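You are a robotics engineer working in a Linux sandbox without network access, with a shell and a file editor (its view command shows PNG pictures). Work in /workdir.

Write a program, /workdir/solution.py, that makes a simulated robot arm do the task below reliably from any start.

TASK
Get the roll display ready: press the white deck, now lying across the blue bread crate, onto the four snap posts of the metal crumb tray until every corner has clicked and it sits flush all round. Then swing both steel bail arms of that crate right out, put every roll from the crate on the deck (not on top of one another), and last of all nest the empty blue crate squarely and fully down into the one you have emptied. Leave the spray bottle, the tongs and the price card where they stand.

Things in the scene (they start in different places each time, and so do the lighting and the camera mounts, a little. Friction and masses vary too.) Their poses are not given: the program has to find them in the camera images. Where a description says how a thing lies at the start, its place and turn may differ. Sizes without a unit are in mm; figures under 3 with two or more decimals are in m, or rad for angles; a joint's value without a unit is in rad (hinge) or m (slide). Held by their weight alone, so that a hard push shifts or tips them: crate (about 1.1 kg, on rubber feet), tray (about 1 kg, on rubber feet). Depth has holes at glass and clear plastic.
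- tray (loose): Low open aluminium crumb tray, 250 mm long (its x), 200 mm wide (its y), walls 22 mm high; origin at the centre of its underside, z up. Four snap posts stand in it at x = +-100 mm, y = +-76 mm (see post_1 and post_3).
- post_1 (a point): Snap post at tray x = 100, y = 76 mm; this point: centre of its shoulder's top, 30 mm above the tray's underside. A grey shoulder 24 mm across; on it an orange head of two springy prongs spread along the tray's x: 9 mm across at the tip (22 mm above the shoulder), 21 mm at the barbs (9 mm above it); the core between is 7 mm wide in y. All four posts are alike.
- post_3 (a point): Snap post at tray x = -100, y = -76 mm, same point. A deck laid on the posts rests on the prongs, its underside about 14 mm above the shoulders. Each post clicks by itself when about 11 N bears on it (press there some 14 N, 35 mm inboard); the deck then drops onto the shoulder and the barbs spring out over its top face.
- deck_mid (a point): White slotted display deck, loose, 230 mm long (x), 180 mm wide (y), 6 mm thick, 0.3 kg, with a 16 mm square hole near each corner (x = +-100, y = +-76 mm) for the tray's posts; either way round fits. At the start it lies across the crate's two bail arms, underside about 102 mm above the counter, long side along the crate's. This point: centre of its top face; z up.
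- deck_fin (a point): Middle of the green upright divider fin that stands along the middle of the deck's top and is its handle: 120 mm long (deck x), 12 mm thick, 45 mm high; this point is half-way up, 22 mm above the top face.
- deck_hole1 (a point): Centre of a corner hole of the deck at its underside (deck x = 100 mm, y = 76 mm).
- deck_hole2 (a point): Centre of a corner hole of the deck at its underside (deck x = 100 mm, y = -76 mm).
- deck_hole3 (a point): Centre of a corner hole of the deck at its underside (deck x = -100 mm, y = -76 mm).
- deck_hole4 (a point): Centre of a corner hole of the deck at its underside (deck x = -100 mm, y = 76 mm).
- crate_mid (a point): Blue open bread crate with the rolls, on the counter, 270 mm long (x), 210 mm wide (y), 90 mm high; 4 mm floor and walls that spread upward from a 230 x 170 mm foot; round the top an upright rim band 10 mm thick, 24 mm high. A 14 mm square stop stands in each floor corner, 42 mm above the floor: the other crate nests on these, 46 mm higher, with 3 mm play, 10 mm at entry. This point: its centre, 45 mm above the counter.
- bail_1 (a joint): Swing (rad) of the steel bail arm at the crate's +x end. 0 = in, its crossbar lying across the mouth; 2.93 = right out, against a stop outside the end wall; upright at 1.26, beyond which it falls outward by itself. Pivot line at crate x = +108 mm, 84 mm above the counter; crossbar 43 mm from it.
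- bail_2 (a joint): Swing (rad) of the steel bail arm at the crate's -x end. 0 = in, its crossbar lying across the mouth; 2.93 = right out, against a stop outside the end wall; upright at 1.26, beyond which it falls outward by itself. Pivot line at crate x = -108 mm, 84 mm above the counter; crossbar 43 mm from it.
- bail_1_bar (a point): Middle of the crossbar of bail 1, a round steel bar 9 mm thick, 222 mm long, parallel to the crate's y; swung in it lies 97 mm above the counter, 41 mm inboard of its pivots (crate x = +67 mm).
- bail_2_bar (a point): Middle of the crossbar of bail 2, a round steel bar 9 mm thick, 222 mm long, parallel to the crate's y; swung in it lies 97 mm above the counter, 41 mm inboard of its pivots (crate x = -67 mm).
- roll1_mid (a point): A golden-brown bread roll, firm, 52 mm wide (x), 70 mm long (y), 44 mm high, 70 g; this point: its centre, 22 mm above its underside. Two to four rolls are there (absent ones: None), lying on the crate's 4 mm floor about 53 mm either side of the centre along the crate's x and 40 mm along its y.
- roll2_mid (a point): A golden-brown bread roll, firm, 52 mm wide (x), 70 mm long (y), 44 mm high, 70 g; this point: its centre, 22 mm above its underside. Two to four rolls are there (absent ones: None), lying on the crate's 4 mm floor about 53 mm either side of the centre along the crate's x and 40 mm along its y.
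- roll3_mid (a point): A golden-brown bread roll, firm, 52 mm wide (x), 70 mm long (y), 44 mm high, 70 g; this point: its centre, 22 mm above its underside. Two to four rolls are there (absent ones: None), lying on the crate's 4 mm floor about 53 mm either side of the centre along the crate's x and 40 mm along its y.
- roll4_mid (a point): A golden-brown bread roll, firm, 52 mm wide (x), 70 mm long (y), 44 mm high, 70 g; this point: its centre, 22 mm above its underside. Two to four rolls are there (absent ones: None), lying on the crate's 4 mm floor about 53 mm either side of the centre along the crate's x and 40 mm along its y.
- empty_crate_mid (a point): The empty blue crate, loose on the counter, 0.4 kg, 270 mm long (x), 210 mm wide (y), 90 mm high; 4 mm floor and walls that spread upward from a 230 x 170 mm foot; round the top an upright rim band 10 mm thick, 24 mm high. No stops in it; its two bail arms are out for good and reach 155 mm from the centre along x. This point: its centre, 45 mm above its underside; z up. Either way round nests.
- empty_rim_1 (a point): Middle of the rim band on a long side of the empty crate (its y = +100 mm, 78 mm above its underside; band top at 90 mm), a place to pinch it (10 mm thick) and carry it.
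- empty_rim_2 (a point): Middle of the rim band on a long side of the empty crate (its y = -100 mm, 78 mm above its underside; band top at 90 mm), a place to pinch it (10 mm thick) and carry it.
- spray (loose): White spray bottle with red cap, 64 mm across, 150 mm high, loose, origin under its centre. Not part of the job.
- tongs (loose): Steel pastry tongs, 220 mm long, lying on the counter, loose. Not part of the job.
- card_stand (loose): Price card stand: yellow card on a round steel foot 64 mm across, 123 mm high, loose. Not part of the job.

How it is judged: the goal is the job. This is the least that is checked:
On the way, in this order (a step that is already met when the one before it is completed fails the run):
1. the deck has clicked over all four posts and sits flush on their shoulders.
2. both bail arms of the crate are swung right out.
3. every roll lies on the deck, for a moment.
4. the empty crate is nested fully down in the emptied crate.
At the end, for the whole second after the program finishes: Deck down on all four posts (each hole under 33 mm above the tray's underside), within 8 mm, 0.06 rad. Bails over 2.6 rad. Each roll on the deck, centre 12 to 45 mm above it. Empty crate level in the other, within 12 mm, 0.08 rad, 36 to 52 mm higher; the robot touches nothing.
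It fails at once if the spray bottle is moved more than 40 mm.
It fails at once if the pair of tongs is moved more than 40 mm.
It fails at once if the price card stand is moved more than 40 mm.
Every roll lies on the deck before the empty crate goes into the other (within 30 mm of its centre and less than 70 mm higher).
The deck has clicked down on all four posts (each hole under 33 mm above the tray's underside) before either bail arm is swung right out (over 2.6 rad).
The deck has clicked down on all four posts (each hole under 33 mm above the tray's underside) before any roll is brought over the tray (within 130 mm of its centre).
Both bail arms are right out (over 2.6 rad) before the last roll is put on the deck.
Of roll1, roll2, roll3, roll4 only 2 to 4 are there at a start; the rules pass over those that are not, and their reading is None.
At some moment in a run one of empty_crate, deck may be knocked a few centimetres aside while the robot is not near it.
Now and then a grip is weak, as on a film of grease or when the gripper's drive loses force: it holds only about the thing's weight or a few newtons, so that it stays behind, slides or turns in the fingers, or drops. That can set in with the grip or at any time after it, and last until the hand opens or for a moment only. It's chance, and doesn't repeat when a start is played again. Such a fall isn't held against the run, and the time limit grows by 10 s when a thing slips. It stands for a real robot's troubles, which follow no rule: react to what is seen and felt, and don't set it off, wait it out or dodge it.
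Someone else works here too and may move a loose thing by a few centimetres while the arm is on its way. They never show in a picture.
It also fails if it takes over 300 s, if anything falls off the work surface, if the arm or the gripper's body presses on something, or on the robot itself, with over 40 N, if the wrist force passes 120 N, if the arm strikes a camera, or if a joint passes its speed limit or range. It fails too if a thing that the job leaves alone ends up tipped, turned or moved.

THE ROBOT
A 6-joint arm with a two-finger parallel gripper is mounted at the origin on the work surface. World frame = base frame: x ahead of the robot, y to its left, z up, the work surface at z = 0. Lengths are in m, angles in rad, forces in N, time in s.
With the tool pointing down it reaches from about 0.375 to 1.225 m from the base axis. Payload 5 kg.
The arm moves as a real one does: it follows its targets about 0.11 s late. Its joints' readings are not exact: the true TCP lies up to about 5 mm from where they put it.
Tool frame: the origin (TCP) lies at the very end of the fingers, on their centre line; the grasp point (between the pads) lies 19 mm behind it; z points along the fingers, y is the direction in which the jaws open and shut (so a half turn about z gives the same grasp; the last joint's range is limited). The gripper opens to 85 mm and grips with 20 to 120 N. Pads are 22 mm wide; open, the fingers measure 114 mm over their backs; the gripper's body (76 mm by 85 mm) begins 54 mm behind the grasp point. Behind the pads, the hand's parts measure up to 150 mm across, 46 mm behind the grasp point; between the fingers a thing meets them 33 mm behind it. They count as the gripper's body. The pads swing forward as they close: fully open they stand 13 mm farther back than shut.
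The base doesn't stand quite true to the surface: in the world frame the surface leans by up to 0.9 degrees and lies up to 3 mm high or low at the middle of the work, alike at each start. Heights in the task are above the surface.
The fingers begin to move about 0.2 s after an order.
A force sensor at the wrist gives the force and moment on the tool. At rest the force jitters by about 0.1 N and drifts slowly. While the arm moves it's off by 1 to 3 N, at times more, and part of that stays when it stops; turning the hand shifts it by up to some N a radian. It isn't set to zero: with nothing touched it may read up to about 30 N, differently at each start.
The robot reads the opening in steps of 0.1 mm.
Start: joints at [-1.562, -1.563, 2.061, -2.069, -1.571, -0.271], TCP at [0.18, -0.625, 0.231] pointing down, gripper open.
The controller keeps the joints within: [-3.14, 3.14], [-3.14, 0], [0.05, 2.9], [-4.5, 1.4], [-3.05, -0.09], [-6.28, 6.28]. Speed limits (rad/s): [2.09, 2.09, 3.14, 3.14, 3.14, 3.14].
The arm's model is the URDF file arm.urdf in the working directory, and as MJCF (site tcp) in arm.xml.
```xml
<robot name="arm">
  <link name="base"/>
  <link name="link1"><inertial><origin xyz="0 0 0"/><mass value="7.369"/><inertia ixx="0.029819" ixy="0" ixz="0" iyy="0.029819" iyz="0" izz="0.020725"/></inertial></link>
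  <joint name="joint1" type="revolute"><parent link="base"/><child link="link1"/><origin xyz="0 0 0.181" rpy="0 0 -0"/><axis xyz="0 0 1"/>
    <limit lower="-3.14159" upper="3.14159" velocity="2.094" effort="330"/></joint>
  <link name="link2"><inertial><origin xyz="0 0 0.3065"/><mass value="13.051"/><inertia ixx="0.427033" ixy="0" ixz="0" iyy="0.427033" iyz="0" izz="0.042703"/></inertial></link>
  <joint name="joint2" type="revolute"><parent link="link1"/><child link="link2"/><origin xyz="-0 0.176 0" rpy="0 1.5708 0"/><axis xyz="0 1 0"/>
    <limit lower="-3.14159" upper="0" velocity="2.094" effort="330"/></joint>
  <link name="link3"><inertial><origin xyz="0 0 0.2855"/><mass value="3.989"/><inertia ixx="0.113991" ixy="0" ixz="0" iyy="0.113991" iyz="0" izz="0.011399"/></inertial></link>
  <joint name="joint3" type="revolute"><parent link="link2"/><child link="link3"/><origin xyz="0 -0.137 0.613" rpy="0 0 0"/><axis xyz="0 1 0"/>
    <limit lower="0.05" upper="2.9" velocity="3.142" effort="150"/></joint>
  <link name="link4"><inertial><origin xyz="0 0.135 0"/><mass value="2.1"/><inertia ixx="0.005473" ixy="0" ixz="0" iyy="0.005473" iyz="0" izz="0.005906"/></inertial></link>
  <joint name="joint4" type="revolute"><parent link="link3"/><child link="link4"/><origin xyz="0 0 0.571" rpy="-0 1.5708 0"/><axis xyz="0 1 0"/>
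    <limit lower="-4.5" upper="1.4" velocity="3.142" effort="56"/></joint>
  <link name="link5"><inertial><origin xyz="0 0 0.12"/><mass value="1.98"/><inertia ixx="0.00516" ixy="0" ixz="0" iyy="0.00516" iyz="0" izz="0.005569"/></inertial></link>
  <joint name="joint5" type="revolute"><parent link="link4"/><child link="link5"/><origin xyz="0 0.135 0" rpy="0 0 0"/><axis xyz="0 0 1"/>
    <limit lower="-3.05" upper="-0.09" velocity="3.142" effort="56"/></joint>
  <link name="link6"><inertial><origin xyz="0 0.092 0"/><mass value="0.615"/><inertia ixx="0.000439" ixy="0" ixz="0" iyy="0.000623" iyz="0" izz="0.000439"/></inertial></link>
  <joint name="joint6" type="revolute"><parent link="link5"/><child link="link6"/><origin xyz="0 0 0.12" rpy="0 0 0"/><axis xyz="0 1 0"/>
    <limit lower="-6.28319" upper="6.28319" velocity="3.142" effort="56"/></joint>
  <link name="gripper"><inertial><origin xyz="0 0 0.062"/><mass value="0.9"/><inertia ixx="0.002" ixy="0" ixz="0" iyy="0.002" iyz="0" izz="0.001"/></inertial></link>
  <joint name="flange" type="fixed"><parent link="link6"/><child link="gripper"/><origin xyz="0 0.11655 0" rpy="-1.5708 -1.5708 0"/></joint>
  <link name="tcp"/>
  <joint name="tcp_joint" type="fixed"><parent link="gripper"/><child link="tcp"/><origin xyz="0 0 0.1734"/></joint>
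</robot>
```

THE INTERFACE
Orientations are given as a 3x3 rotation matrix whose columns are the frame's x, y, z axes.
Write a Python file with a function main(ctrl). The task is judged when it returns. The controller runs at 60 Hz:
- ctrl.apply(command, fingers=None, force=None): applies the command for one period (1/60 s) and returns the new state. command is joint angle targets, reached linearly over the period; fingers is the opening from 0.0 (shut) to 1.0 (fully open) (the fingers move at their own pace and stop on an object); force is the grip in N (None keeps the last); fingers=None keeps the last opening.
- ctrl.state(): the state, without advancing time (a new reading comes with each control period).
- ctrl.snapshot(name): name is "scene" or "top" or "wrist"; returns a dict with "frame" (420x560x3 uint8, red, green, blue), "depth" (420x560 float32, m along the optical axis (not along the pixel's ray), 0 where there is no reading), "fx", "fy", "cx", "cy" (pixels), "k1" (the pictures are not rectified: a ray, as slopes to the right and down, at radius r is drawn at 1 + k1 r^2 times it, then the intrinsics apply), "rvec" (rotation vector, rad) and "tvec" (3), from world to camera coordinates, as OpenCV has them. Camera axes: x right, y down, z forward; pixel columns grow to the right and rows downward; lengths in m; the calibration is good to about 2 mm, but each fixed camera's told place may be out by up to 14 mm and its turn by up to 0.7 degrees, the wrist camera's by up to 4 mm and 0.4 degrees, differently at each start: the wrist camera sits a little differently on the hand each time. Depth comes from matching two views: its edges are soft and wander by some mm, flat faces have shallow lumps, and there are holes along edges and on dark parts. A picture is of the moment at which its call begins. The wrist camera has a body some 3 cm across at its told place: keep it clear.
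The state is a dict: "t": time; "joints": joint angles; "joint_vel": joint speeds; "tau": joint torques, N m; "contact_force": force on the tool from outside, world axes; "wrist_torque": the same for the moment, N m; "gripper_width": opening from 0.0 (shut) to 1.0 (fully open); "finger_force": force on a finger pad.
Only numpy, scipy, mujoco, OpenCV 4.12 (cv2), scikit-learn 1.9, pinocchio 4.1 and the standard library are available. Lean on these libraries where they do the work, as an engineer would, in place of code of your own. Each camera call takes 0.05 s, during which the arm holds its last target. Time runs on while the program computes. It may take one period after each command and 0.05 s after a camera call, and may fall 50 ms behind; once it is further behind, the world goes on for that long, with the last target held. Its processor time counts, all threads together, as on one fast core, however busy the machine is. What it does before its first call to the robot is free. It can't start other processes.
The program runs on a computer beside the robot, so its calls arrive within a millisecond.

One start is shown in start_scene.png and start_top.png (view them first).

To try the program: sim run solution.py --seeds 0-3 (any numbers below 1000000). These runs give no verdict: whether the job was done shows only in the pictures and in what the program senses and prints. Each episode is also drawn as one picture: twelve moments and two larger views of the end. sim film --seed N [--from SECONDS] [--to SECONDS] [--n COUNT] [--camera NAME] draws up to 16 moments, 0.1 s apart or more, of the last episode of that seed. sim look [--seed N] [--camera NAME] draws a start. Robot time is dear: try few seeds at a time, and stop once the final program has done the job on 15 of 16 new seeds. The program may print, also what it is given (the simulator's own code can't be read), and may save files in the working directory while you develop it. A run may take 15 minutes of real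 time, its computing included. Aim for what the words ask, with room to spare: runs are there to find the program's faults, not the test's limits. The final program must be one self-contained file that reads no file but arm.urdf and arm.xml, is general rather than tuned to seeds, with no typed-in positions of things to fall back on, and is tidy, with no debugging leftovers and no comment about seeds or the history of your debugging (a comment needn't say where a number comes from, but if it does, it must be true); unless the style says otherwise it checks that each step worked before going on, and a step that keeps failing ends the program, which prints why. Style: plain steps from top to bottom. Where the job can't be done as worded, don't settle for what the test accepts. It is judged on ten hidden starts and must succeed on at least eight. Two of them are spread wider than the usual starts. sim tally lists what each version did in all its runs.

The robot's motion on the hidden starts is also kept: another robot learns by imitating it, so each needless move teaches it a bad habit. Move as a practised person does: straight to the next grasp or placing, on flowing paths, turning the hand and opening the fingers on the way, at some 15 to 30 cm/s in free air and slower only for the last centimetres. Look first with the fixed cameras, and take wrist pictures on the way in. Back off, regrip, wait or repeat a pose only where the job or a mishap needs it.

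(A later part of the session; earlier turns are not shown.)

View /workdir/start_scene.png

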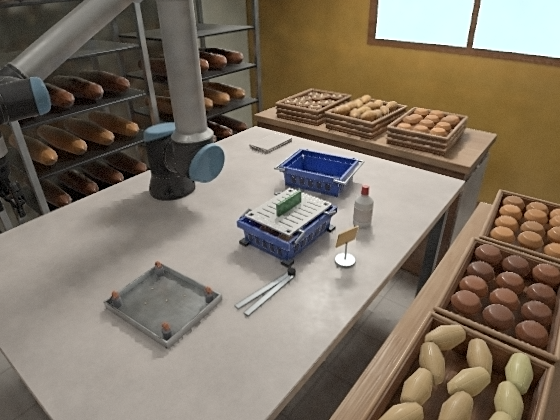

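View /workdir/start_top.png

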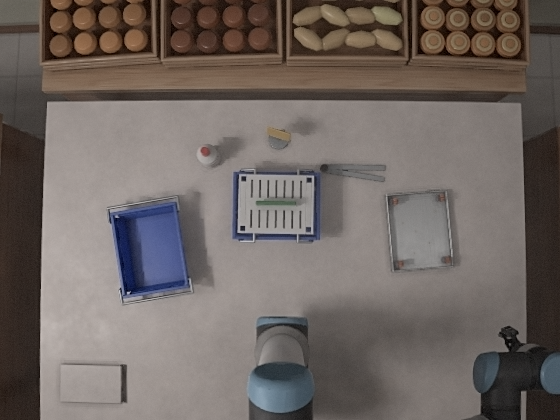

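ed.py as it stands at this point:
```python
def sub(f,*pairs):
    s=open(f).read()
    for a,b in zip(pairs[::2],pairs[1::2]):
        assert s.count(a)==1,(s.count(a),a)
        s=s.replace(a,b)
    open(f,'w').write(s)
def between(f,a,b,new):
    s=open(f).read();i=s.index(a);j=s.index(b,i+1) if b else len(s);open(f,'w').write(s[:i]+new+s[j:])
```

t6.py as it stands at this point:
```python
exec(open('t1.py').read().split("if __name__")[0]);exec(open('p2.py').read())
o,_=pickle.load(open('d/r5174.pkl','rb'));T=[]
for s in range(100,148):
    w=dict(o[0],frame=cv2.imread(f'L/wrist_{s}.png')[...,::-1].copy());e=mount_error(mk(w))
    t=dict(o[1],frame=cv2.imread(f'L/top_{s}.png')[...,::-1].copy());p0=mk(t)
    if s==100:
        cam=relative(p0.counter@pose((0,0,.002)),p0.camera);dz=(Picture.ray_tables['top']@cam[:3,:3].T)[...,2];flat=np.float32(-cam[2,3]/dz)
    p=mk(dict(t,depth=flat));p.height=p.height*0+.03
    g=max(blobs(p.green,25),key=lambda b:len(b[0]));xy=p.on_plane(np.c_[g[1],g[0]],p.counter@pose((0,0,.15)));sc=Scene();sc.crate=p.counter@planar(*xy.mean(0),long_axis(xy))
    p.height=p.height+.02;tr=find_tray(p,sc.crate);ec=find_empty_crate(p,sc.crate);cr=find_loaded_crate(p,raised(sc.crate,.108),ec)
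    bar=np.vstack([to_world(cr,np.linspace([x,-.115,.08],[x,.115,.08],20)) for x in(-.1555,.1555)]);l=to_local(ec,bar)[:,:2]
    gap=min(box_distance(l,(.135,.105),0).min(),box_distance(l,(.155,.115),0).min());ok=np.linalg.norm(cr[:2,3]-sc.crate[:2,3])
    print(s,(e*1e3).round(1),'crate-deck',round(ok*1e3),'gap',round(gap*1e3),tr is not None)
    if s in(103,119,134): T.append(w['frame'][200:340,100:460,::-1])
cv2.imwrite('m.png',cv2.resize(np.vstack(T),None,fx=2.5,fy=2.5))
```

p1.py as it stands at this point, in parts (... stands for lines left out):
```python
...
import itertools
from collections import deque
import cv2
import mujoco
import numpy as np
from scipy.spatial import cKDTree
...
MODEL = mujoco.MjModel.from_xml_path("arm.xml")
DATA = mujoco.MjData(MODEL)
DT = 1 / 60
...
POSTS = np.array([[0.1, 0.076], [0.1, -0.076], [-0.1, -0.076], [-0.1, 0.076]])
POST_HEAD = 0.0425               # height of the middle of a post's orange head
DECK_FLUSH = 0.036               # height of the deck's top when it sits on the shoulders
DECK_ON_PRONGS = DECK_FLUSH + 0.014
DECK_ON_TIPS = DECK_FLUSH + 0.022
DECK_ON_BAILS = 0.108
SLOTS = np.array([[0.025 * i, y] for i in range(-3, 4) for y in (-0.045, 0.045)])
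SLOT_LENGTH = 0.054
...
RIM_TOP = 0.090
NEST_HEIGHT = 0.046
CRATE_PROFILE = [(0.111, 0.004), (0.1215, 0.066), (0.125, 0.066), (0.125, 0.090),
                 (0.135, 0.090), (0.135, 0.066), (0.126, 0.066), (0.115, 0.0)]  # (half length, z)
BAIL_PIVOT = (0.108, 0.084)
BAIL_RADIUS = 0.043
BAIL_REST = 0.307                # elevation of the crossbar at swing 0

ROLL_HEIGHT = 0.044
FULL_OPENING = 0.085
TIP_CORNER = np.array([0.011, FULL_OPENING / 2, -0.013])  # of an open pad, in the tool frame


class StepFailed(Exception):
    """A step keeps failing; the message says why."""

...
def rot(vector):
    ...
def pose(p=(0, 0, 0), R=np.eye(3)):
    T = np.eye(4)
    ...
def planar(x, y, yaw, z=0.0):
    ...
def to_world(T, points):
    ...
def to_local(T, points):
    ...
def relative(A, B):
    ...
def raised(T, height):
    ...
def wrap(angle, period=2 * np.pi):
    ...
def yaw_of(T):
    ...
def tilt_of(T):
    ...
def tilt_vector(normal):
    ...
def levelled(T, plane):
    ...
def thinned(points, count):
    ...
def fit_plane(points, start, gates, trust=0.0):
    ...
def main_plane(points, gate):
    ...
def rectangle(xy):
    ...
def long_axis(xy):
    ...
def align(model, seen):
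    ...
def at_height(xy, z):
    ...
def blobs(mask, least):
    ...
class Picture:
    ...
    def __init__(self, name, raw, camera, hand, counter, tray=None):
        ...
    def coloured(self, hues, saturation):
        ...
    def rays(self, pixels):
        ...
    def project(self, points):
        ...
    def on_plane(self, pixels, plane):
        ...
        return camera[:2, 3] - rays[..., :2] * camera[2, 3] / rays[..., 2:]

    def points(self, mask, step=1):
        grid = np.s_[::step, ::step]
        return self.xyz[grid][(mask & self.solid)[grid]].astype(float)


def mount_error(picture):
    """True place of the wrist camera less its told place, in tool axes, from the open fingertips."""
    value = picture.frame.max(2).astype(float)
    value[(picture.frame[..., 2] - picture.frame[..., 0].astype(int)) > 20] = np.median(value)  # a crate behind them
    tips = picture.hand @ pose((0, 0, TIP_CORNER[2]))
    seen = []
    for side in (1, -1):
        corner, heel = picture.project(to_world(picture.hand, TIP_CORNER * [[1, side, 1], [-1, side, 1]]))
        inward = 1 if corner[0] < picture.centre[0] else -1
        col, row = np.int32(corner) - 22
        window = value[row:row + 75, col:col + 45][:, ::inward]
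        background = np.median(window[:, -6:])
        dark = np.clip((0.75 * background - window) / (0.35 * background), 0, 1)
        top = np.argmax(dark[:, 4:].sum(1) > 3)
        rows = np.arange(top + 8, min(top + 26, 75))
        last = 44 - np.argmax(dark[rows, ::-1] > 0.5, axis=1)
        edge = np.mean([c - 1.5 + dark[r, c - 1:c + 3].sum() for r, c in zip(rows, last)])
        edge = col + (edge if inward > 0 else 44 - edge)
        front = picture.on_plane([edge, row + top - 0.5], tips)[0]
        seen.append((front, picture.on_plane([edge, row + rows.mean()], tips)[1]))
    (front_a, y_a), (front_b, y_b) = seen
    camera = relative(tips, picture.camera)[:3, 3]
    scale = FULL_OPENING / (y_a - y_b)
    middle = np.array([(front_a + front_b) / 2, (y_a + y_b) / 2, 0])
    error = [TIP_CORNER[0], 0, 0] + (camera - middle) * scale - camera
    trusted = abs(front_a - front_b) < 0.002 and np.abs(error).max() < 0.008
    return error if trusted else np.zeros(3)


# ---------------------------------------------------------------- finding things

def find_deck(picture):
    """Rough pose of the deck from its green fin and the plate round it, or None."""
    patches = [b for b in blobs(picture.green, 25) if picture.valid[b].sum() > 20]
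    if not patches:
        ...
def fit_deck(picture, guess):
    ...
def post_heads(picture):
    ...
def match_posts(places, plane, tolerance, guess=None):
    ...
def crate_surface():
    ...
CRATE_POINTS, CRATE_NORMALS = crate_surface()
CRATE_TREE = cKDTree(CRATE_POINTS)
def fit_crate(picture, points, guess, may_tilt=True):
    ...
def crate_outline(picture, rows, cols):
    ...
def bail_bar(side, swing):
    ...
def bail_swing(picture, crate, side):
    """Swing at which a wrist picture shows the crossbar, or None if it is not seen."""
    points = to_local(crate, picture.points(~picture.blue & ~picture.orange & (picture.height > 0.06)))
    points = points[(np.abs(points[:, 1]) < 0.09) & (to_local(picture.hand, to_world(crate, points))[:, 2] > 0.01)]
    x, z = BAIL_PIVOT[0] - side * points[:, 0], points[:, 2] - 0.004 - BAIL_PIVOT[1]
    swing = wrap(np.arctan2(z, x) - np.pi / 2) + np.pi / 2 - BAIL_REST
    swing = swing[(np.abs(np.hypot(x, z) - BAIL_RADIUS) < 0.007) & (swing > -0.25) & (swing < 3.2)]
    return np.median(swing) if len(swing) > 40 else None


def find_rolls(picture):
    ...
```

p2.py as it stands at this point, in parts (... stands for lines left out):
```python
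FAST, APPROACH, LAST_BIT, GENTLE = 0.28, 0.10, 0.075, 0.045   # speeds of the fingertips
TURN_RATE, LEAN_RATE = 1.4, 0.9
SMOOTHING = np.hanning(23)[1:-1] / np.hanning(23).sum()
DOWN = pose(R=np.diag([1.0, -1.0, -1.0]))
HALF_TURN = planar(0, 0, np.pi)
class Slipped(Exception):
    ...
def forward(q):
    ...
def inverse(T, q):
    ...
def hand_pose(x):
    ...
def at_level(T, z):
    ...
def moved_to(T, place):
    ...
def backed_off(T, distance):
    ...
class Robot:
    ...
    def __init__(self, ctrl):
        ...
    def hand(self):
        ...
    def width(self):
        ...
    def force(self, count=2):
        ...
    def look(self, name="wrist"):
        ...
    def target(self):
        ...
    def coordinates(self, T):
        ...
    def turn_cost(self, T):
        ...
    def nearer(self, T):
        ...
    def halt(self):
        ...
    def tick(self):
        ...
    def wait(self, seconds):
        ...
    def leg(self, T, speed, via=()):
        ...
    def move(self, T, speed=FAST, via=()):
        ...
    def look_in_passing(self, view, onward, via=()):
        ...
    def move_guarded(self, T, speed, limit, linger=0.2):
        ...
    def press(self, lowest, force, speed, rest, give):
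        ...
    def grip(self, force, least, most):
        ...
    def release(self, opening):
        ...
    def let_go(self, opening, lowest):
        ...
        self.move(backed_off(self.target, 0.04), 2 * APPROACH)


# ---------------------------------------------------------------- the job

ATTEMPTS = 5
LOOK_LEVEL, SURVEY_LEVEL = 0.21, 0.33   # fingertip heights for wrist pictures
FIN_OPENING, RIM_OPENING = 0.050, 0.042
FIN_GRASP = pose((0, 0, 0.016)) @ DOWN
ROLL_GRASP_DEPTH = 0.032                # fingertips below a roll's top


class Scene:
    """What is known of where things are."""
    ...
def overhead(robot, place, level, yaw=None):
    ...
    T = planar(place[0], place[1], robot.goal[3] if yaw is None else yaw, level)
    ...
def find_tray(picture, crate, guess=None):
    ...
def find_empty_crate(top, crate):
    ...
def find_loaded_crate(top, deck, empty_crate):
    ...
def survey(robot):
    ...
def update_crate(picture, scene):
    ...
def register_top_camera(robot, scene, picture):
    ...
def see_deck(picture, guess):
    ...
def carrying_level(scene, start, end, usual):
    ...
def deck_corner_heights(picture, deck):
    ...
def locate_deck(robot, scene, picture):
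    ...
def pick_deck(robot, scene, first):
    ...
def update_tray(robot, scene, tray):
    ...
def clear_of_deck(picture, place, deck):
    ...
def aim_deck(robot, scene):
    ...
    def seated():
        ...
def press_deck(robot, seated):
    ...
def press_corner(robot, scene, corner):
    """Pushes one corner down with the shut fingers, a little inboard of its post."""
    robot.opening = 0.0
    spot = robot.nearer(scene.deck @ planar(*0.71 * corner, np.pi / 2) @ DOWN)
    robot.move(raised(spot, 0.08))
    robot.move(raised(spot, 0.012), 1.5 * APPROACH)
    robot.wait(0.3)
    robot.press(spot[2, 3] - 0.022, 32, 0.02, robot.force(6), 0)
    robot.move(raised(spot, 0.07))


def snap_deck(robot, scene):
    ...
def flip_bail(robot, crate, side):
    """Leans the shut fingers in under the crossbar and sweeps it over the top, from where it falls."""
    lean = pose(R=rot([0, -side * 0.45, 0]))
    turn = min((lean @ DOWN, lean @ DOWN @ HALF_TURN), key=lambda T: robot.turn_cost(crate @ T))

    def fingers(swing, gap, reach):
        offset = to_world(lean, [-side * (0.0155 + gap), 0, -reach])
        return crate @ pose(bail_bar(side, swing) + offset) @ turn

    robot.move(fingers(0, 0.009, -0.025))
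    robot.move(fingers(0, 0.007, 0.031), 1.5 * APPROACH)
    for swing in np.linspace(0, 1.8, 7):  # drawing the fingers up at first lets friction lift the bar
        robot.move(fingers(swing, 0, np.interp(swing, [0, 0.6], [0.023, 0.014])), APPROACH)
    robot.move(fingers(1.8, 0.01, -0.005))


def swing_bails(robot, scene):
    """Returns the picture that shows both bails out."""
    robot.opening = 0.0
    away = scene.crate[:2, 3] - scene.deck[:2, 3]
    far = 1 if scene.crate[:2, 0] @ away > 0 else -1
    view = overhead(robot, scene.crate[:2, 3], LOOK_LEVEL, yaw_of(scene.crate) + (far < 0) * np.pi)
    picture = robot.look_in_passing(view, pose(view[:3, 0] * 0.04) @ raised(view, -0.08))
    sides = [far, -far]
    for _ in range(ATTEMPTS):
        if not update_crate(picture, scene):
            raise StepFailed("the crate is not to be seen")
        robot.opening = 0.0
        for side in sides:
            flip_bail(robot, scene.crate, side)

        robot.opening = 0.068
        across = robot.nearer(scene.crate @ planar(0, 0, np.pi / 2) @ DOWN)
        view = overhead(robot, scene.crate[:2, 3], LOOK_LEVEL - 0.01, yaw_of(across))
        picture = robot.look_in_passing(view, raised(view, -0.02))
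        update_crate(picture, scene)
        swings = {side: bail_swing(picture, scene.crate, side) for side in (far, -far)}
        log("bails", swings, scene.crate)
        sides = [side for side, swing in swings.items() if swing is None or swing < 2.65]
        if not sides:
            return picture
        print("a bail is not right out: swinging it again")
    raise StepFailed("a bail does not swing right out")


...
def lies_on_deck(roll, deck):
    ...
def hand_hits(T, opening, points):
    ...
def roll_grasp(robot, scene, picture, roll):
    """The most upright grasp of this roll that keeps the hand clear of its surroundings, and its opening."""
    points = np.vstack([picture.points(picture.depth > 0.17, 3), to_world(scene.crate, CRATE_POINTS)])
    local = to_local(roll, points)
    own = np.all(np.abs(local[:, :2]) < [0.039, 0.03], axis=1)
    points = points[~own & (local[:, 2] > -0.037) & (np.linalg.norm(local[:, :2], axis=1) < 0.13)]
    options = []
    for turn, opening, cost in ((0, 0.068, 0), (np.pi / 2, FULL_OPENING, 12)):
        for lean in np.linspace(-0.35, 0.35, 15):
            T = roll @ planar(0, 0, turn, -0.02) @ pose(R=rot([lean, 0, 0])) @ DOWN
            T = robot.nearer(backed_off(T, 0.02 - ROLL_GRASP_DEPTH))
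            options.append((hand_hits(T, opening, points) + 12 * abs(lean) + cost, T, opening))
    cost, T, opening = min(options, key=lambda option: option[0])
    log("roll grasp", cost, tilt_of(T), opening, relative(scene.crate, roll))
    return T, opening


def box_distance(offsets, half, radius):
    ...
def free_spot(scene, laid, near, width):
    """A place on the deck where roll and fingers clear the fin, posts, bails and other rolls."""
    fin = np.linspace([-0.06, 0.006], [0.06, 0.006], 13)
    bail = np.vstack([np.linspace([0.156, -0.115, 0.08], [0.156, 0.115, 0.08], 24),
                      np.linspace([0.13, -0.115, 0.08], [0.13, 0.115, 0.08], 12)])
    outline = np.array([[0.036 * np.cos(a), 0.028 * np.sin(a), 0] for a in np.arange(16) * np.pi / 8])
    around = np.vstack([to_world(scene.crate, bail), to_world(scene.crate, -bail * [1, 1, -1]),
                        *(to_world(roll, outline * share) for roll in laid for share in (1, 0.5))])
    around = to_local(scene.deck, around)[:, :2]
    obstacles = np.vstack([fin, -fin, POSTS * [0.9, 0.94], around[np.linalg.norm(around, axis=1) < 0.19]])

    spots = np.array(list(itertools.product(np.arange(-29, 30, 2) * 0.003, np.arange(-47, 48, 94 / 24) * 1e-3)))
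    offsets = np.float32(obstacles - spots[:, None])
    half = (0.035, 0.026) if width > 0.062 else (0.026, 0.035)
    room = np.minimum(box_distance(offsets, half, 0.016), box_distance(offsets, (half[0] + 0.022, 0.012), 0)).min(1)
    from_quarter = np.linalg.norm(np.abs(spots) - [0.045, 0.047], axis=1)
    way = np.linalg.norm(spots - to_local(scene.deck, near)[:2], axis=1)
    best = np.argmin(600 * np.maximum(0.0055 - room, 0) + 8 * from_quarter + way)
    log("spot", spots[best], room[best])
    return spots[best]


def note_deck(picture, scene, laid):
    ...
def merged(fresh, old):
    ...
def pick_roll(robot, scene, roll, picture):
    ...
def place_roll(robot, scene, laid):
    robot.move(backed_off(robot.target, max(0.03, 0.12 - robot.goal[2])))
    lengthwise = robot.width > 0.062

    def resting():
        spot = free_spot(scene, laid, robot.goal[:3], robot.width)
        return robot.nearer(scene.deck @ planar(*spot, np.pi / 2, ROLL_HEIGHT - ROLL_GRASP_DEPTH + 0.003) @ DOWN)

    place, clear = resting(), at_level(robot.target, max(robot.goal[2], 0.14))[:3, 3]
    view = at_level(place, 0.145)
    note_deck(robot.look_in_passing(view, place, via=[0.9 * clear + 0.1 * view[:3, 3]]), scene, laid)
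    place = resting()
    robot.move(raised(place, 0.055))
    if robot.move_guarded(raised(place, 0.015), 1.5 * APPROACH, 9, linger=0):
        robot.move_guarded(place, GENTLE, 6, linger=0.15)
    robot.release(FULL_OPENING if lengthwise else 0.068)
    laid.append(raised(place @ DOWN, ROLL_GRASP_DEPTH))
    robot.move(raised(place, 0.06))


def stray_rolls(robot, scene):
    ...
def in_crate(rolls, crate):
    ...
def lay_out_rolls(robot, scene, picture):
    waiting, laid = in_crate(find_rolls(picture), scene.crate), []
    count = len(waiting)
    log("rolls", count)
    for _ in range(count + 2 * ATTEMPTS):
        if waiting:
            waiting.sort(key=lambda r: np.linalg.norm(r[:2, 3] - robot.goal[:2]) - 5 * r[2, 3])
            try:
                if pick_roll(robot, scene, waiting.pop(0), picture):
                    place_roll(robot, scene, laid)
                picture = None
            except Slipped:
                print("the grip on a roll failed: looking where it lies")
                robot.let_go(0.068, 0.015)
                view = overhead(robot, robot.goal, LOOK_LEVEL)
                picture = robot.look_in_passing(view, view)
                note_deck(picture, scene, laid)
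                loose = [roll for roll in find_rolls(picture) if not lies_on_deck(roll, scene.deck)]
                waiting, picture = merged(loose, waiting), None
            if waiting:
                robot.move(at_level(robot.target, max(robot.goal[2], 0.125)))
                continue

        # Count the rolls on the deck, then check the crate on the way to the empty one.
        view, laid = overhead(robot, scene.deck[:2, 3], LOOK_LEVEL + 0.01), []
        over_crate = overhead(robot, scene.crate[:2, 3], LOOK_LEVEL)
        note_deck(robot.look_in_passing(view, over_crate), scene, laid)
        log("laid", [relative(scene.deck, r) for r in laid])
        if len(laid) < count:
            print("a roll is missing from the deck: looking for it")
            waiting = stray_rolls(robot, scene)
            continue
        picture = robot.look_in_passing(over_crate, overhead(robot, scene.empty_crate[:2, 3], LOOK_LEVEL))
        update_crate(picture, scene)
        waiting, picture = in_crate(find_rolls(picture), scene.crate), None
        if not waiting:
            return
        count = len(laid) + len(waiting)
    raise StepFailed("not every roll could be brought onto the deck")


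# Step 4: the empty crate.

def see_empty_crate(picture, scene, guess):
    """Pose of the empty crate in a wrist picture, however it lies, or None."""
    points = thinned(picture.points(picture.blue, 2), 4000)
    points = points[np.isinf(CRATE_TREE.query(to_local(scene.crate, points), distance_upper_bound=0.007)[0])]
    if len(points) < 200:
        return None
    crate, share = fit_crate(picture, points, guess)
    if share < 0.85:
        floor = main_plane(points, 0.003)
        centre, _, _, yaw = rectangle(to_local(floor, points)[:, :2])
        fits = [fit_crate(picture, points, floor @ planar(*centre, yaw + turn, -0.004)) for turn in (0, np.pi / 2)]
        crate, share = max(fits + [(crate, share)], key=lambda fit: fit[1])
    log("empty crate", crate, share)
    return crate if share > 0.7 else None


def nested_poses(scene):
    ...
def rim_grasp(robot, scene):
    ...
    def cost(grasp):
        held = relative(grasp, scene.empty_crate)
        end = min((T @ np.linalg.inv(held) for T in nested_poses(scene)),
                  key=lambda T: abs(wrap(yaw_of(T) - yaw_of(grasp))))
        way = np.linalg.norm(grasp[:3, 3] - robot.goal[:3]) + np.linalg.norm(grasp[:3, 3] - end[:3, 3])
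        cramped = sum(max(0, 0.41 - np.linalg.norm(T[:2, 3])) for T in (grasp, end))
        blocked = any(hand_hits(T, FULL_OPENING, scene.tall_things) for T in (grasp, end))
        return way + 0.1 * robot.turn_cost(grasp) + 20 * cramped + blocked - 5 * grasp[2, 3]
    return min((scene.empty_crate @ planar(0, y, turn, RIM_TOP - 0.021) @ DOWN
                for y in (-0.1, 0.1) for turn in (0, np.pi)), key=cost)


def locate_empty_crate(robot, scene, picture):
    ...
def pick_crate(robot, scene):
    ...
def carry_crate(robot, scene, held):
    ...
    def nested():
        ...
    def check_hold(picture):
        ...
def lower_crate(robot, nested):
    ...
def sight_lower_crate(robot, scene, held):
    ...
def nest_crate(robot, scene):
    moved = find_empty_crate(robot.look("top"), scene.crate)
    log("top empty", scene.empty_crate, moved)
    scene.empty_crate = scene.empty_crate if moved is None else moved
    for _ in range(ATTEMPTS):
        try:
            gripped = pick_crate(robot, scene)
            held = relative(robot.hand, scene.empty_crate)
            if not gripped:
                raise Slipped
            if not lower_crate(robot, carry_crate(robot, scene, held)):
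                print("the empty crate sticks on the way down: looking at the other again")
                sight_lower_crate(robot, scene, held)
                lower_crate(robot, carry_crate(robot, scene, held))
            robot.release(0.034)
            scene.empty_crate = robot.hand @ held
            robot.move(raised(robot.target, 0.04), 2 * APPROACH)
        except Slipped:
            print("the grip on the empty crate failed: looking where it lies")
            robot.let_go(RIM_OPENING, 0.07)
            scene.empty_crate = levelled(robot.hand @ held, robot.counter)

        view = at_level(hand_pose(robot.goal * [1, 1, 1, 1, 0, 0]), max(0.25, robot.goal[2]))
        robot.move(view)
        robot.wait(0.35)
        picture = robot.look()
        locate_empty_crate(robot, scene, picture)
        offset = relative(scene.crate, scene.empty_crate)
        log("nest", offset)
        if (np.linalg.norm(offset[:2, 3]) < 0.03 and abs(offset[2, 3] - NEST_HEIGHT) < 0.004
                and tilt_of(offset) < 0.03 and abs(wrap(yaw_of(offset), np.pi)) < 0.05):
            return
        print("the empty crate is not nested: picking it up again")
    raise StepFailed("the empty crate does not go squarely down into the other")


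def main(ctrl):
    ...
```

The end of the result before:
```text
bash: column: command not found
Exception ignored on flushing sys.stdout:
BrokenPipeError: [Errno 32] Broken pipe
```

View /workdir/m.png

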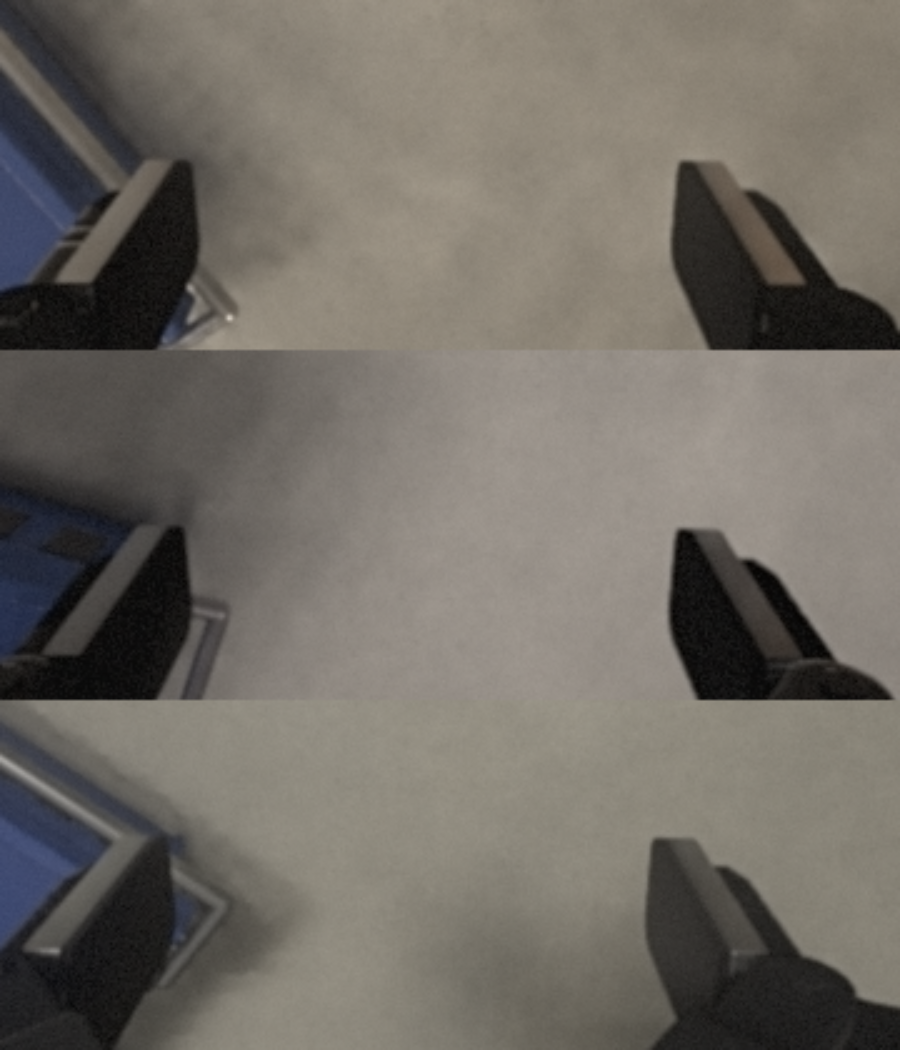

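```bash
cd /workdir; python - <<'E'
from ed import *
between('p1.py','def mount_error','\n\n# ------','''def mount_error(picture):
    """True place of the wrist camera less its told place, in tool axes, from the open fingertips."""
    value = picture.frame.max(2).astype(float)
    value[picture.frame[..., 2] - picture.frame[..., 0].astype(int) > 20] = np.median(value)  # blue is not finger
    corners = picture.project(to_world(picture.hand, TIP_CORNER * [[1, -1, 1], [1, 1, 1]]))
    row, darks, columns = int(corners[:, 1].mean()) - 22, [], []
    for corner in corners:
        cols = int(corner[0]) + np.arange(-22, 23) * (1 if corner[0] < picture.centre[0] else -1)
        window = value[row:row + 75, cols]          # columns run from the finger into the gap
        background = np.median(window[:, -6:])
        darks.append(np.clip((0.75 * background - window) / (0.35 * background), 0, 1))
        columns.append(cols)

    # The dark pads begin at one row; below it, the inner edges of their ends run down the picture.
    top = max(np.argmax(dark[:, 4:].sum(1) > 3) for dark in darks)
    rows, edges = np.arange(top + 8, min(top + 26, 75)), []
    if len(rows) == 0:
        return np.zeros(3)
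    for dark, cols in zip(darks, columns):
        last = 44 - np.argmax(dark[rows, ::-1] > 0.5, axis=1)
        edge = np.median([c - 1.5 + dark[r, c - 1:c + 3].sum() for r, c in zip(rows, last)])
        edges.append(np.interp(edge, np.arange(45), cols))

    tips = picture.hand @ pose((0, 0, TIP_CORNER[2]))
    front = picture.on_plane([np.mean(edges), row + top - 0.5], tips)[0]
    left, right = picture.on_plane([[edge, row + rows.mean()] for edge in edges], tips)[:, 1]
    camera = relative(tips, picture.camera)[:3, 3]
    error = [TIP_CORNER[0], 0, 0] + (camera - [front, (left + right) / 2, 0]) * FULL_OPENING / (right - left) - camera
    return error if np.abs(error).max() < 0.008 else np.zeros(3)
''')
E
python t6.py | paste - -
```

```text
100 [5.2 0.6 2.8] crate-deck 3 gap 5 True	101 [ 4.3 -0.1  3.4] crate-deck 14 gap 40 True
102 [ 1.4  0.7 -1.3] crate-deck 10 gap 12 True	103 [ 4.6 -1.6  2. ] crate-deck 10 gap 26 True
104 [4.7 1.3 3.5] crate-deck 11 gap 20 True	105 [ 2.2 -3.2  2.9] crate-deck 7 gap 0 True
106 [ 2.5 -0.4  4.2] crate-deck 8 gap 68 True	107 [ 3.3 -0.7  0.7] crate-deck 12 gap 80 True
108 [5.5 0.7 0.3] crate-deck 15 gap 77 True	109 [ 1.9 -3.4  2.5] crate-deck 11 gap 96 True
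110 [4.9 0.2 4.1] crate-deck 3 gap 88 True	111 [ 4.2 -0.5  2.8] crate-deck 2 gap 52 True
112 [ 2.1 -2.   3.1] crate-deck 14 gap 4 True	113 [-0.7 -0.1  2.1] crate-deck 11 gap 21 True
114 [4.2 0.2 0. ] crate-deck 7 gap 21 True	115 [ 1.3  0.4 -2. ] crate-deck 10 gap 89 True
116 [-0.3  2.3  1.2] crate-deck 13 gap 16 True	117 [ 1.4  0.1 -1.3] crate-deck 13 gap 68 True
118 [2.4 1.5 0.7] crate-deck 2 gap 2 True	119 [ 6.9 -0.7  4. ] crate-deck 6 gap 104 True
120 [2.2 2.1 1. ] crate-deck 10 gap 15 True	121 [ 0.5 -2.2  3.4] crate-deck 8 gap 74 True
122 [ 3.7 -0.7  0.9] crate-deck 13 gap 22 True	123 [3.6 0.6 3.9] crate-deck 12 gap 209 True
124 [ 5.7 -0.   0.9] crate-deck 8 gap 117 True	125 [ 2.4 -1.2  2.6] crate-deck 8 gap 7 True
126 [3.4 1.5 1.5] crate-deck 5 gap 32 True	127 [3.9 1.4 0.5] crate-deck 9 gap 10 True
128 [ 0.2 -2.   2.1] crate-deck 8 gap 174 True	129 [4.1 1.9 1. ] crate-deck 10 gap 77 True
130 [ 4.6 -3.2  2.1] crate-deck 13 gap 117 True	131 [1.3 1.7 0.8] crate-deck 9 gap 30 True
132 [ 2.3 -1.2  3.6] crate-deck 12 gap 19 True	133 [-0.   0.3  3.6] crate-deck 7 gap 30 True
134 [ 1.3  2.7 -0.1] crate-deck 7 gap 76 True	135 [ 3.9  1.5 -1.3] crate-deck 13 gap 27 True
136 [1.5 3.4 0.5] crate-deck 5 gap 33 True	137 [-0.7 -1.2  1.1] crate-deck 6 gap 92 True
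138 [0.9 4.9 2.7] crate-deck 4 gap 122 True	139 [4.7 1.2 3.5] crate-deck 12 gap 113 True
140 [2.5 1.3 3.3] crate-deck 6 gap 82 True	141 [ 4.9 -0.6  5. ] crate-deck 10 gap 85 True
142 [ 5.4 -1.   3.1] crate-deck 6 gap 8 True	143 [ 3.8 -0.4 -0.2] crate-deck 9 gap 53 True
144 [ 2.1  1.2 -1.8] crate-deck 15 gap 153 True	145 [ 4.7 -0.2  5.3] crate-deck 14 gap 122 True
146 [ 5.  -3.2  2.1] crate-deck 8 gap 113 True	147 [ 3.3 -0.5 -1.1] crate-deck 14 gap 148 True
```

```bash
cd /workdir; python - <<'E'
from ed import *
between('p2.py','def swing_bails','# Step 3','''def make_room(robot, scene, side):
    """Sets the empty crate a little farther off, because a bail has come to rest on it."""
    refresh_empty_crate(robot, scene)
    try:
        if not pick_crate(robot, scene):
            raise Slipped
        shift = pose(side * 0.035 * scene.crate[:3, 0])
        farther, scene.empty_crate = shift @ robot.target, shift @ scene.empty_crate
        robot.move(raised(robot.target, 0.004), GENTLE)
        robot.move(raised(farther, 0.004), APPROACH)
        robot.move_guarded(farther, GENTLE, 6)
        robot.release(RIM_OPENING)
    except Slipped:
        robot.let_go(RIM_OPENING, 0.07)
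    robot.move(at_level(robot.target, 0.15))


def swing_bails(robot, scene):
    """Returns the picture that shows both bails out."""
    robot.opening = 0.0
    far = 1 if to_local(scene.crate, scene.deck[:3, 3])[0] < 0 else -1
    view = overhead(robot, scene.crate[:2, 3], LOOK_LEVEL, yaw_of(scene.crate) + (far < 0) * np.pi)
    if not update_crate(robot.look_in_passing(view, pose(view[:3, 0] * 0.04) @ raised(view, -0.08)), scene):
        raise StepFailed("the crate is not to be seen")
    sides = [far, -far]
    for _ in range(ATTEMPTS):
        for side in sides:
            flip_bail(robot, scene.crate, side)

        robot.opening = ROLL_OPENING
        across = robot.nearer(scene.crate @ planar(0, 0, np.pi / 2) @ DOWN)
        view = overhead(robot, scene.crate[:2, 3], LOOK_LEVEL - 0.01, yaw_of(across))
        picture = robot.look_in_passing(view, raised(view, -0.02))
        update_crate(picture, scene)
        swings = {side: bail_swing(picture, scene.crate, side) for side in (far, -far)}
        log("bails", swings, scene.crate)
        if min(swings.values()) > 2.78:
            return picture
        print("a bail is not right out yet")
        sides = [side for side, swing in swings.items() if swing < 2.0]
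        if 2.0 <= swings[far] <= 2.78:
            make_room(robot, scene, far)
    if min(swings.values()) > 2.65:
        return picture
    raise StepFailed("a bail does not swing right out")


''')
sub('p2.py','''    if min(swings.values()) > 2.65:
        return picture
''','','''    robot.move(fingers(0, 0.009, -0.025))
''','''    robot.opening = 0.0
    robot.move(fingers(0, 0.009, -0.025))
''','''    robot.opening = 0.0
    far = 1''','''    robot.opening = 0.0
    far = 1''',
'''    moved = find_empty_crate(robot.look("top"), scene.crate)
    log("top empty", scene.empty_crate, moved)
    scene.empty_crate = scene.empty_crate if moved is None else moved
''','''    refresh_empty_crate(robot, scene)
''','def see_empty_crate','''def refresh_empty_crate(robot, scene):
    """Looks with the top camera whether the empty crate still stands where it did."""
    crate = find_empty_crate(robot.look("top"), scene.crate)
    if crate is not None:
        scene.empty_crate = crate


def see_empty_crate''',
'FIN_OPENING, RIM_OPENING = 0.050, 0.042','FIN_OPENING, ROLL_OPENING, RIM_OPENING = 0.050, 0.068, 0.042',
'''        blocked = any(hand_hits(T, FULL_OPENING, scene.tall_things) for T in (grasp, end))
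        return way + 0.1 * robot.turn_cost(grasp) + 20 * cramped + blocked - 5 * grasp[2, 3]
''','''        blocked = any(hand_hits(T, FULL_OPENING, scene.tall_things) for T in (grasp, end))
        blocked |= hand_hits(raised(grasp, -0.01), RIM_OPENING + 0.02, other_crate) > 0
        return way + 0.1 * robot.turn_cost(grasp) + 20 * cramped + 2 * blocked - 5 * grasp[2, 3]

    other_crate = to_world(scene.crate, np.vstack([CRATE_POINTS, BAILS_OUT]))
''',
'''    bail = np.vstack([np.linspace([0.156, -0.115, 0.08], [0.156, 0.115, 0.08], 24),
                      np.linspace([0.13, -0.115, 0.08], [0.13, 0.115, 0.08], 12)])
''','',
'''np.vstack([to_world(scene.crate, bail), to_world(scene.crate, -bail * [1, 1, -1]),
                        *(to_world(roll, outline * share) for roll in laid for share in (1, 0.5))])''','''np.vstack([to_world(scene.crate, BAILS_OUT),
                        *(to_world(roll, outline * share) for roll in laid for share in (1, 0.5))])''',
'to_world(scene.crate, CRATE_POINTS)])','to_world(scene.crate, np.vstack([CRATE_POINTS, BAILS_OUT]))])')
s=open('p2.py').read().replace('= 0.068\n','= ROLL_OPENING\n').replace('(0, 0.068, 0)','(0, ROLL_OPENING, 0)').replace('else 0.068)','else ROLL_OPENING)').replace('let_go(0.068','let_go(ROLL_OPENING');open('p2.py','w').write(s)
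sub('p1.py','shows the crossbar, or None if it is not seen','shows the crossbar; 0 if it is not seen','if len(swing) > 40 else None','if len(swing) > 40 else 0.0',
'\nROLL_HEIGHT','''BAILS_OUT = np.array([[x, y, 0.08] for x in (-0.156, -0.135, 0.135, 0.156)   # the room they take up
                      for y in np.linspace(-0.115, 0.115, 24)])

ROLL_HEIGHT''')
E
cat p1.py p2.py rec.py > dev.py; echo "DROPS={1:0.9,3:1.1}" >> dev.py; sim run dev.py --seeds 6,105 | grep -v spot
```

```text
seed 6: ran (95.77 s, 0.09 s of it while the program computed)
  peaks (forces smoothed over 0.04 s; joint_speed as a share of its limit): {'wrist_N': 75.45, 'joint_speed': 0.68}; upsets: ['empty_crate knocked at 21.8 s']
  printed:
    [0.1] top crate <[561.2  -9.3   6.7] y1.543 n[-0.011  0.01 ]> deck <[552.4   3.9 114.5] y1.456 n[-0.011  0.01 ]> mount [0.0031, -0.001, 0.0049]
    [3.0] top shift [0.0011, 0.0122, -0.0121] <[562.3   2.9  -5.4] y1.532 n[-0.014  0.001]> <[554.9  14.4 102.4] y1.455 n[-0.015 -0.003]>
    the grip on the deck failed: looking where it lies
    [7.4] deck <[  8.8 -37.5  60. ] y2.393 n[0.006 0.321]> [0.0523, 0.016, 0.0617, 0.098]
    [11.4] posts [311.7102, 353.927] [[26.0, 63.0], [77.0, 288.0]] tray <[524.7 289.3  -5.6] y-0.055 n[-0.011 -0.002]> was <[522.6 287.6  -8.8] y-0.040 n[-0.014  0.011]> held <[ 0.5  0.1 16. ] y3.140 n[0.003 0.002]>
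    [13.7] first contact 0.0104 [0.0001, 0.0002]
    [14.5] pressed -0.0006 [-0.0002, 0.0004]
    [15.5] deck <[-0.2  0.4 35.7] y-3.141 n[ 0.004 -0.   ]> [0.0366, 0.0368, 0.0362, 0.036]
    the deck sits flush on all four posts
    [22.7] bails 2.9459 2.9480 <[562.6   5.1  -5. ] y1.531 n[-0.012 -0.004]>
    both bails are right out
    [22.7] rolls 3
    [22.7] roll grasp 1.2000 0.0960 0.0680 <[-52.8  38.3  48.6] y1.549 n[-0.  0.]>
    the grip on a roll failed: looking where it lies
    [28.9] roll grasp 12.0000 0.0088 0.0850 <[186.  -35.1  94.3] y1.530 n[0. 0.]>
    the grip on a roll failed: looking where it lies
    [35.1] roll grasp 12.0000 0.0094 0.0850 <[184.9 -35.7  95.3] y1.476 n[0. 0.]>
    the grip on a roll failed: looking where it lies
    [40.5] roll grasp 12.0000 0.0091 0.0850 <[184.2 -37.   96. ] y1.401 n[0. 0.]>
    the grip on a roll failed: looking where it lies
    [46.8] roll grasp 12.0000 0.0094 0.0850 <[182.4 -38.1  95.5] y1.475 n[-0.  0.]>
    the grip on a roll failed: looking where it lies
    [52.2] roll grasp 12.0000 0.0093 0.0850 <[182.3 -37.5  95.8] y1.447 n[0. 0.]>
    the grip on a roll failed: looking where it lies
    [57.7] roll grasp 12.0000 0.0091 0.0850 <[183.  -36.1  95.5] y1.450 n[-0.  0.]>
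    the grip on a roll failed: looking where it lies
    [63.1] roll grasp 12.0000 0.0092 0.0850 <[182.6 -37.1  95.4] y1.426 n[-0.  0.]>
    the grip on a roll failed: looking where it lies
    [68.6] roll grasp 12.0000 0.0092 0.0850 <[184.9 -37.1  95.8] y1.451 n[-0.  0.]>
    the grip on a roll failed: looking where it lies
    [74.1] roll grasp 12.0000 0.0092 0.0850 <[183.9 -34.9  95.2] y1.450 n[0. 0.]>
    the grip on a roll failed: looking where it lies
    [79.5] roll grasp 12.0000 0.0092 0.0850 <[183.7 -37.4  95.9] y1.414 n[-0.  0.]>
    the grip on a roll failed: looking where it lies
    [84.9] roll grasp 12.0000 0.0091 0.0850 <[182.1 -37.3  95.4] y1.451 n[0. 0.]>
    the grip on a roll failed: looking where it lies
    [90.4] roll grasp 12.0000 0.0092 0.0850 <[182.  -36.2  95.5] y1.466 n[0. 0.]>
    the grip on a roll failed: looking where it lies
    stopped: not every roll could be brought onto the deck
    saved 22973
seed 105: ran (58.39 s, 0.14 s of it while the program computed)
  peaks (forces smoothed over 0.04 s; joint_speed as a share of its limit): {'wrist_N': 77.42, 'joint_speed': 0.63}; upsets: ['tray was moved 29 mm at 6.9 s', 'empty_crate knocked at 31.1 s']
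  printed:
    [0.1] top crate <[524.1 148.9  -6.7] y1.561 n[-0.014 -0.006]> deck <[526.7 143.8 101.3] y1.568 n[-0.014 -0.006]> mount [0.0022, -0.0032, 0.0028]
    [3.4] top shift [-0.0211, -0.0202, -0.0013] <[503.  128.7  -8. ] y1.575 n[-0.013 -0.001]> <[505.1 122.5  99.7] y1.571 n[-0.014 -0.   ]>
    the grip on the deck failed: looking where it lies
    [7.8] deck <[ -5.  151.2  21.9] y2.772 n[0.004 0.113]> [0.0235, 0.008, 0.0162, 0.0317]
    [11.4] posts [382.1154, 117.1055, 449.225] [[524.0, 43.0], [2.0, 177.0], [486.0, 274.0]] tray <[ 446.7 -305.6   -9. ] y0.017 n[-0.012 -0.004]> was <[ 441.9 -304.3  -11.9] y0.001 n[-0.017 -0.007]> held <[-0.3 -0.  15. ] y3.137 n[0.002 0.001]>
    [13.4] first contact 0.0130 [-0.0, -0.0004]
    [14.3] pressed 0.0019 [-0.0002, -0.0008]
    [15.3] deck <[ 0.4 -0.7 37.5] y-3.139 n[-0.001  0.   ]> [0.0367, 0.0366, 0.0367, 0.0368]
    the deck sits flush on all four posts
    [22.8] bails 2.9344 2.6508 <[503.8 129.7  -8.1] y1.574 n[-0.011 -0.002]>
    a bail is not right out yet
    [23.1] bails 2.9348 2.9329 <[503.9 129.6  -8.1] y1.574 n[-0.011 -0.002]>
    both bails are right out
    [23.1] rolls 3
    [23.1] roll grasp 1.2000 0.1023 0.0680 <[52.5 39.8 48.8] y1.592 n[ 0. -0.]>
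    the grip on a roll failed: looking where it lies
    [28.9] roll grasp 0.0000 0.0141 0.0680 <[-282.3   45.5   43.6] y-0.719 n[-0.  0.]>
    [34.4] roll grasp 1.2000 0.0964 0.0680 <[-53.   38.7  48.8] y1.602 n[-0.  0.]>
    [41.2] roll grasp 1.2000 0.1020 0.0680 <[ 53.8 -40.6  48.8] y1.574 n[ 0. -0.]>
    [47.4] laid <[ 41.3 -47.7  45. ] y-1.637 n[-0.001  0.001]> <[-43.   49.1  44.4] y-1.656 n[-0.001  0.001]> <[-45.9 -46.   43.9] y-1.630 n[-0.001  0.001]>
    every roll lies on the deck
    [50.5] empty crate <[428.9 456.6 -10.4] y0.347 n[-0.011  0.004]> 0.9950
    [50.9] empty crate <[428.5 456.4 -10. ] y0.347 n[-0.01   0.005]> 0.9921
    [52.7] empty crate <[427.1 456.3  35.5] y0.346 n[-0.013  0.017]> 0.9755
    [52.7] held <[  1.2 100.5  69.6] y-3.140 n[-0.001  0.012]>
    [54.0] empty crate <[499.2 133.2 108.6] y1.556 n[-0.024 -0.001]> 0.9920
    [54.0] held <[  1.6 100.3  69.5] y3.136 n[-0.     0.011]>
    [55.8] lowered [-0.0, 0.0, 0.0008]
    [57.0] empty crate <[498.4 128.   37.9] y1.574 n[-0.014  0.001]> 0.9863
    [57.0] nest <[ 0.6  3.7 46.1] y-0.000 n[0.002 0.001]>
    the empty crate is nested: job done
    saved 37770
seed 6 drawn, picture: /workdir/pics/film_13_6.png
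seed 105 drawn, picture: /workdir/pics/film_13_105.png
2 run
```

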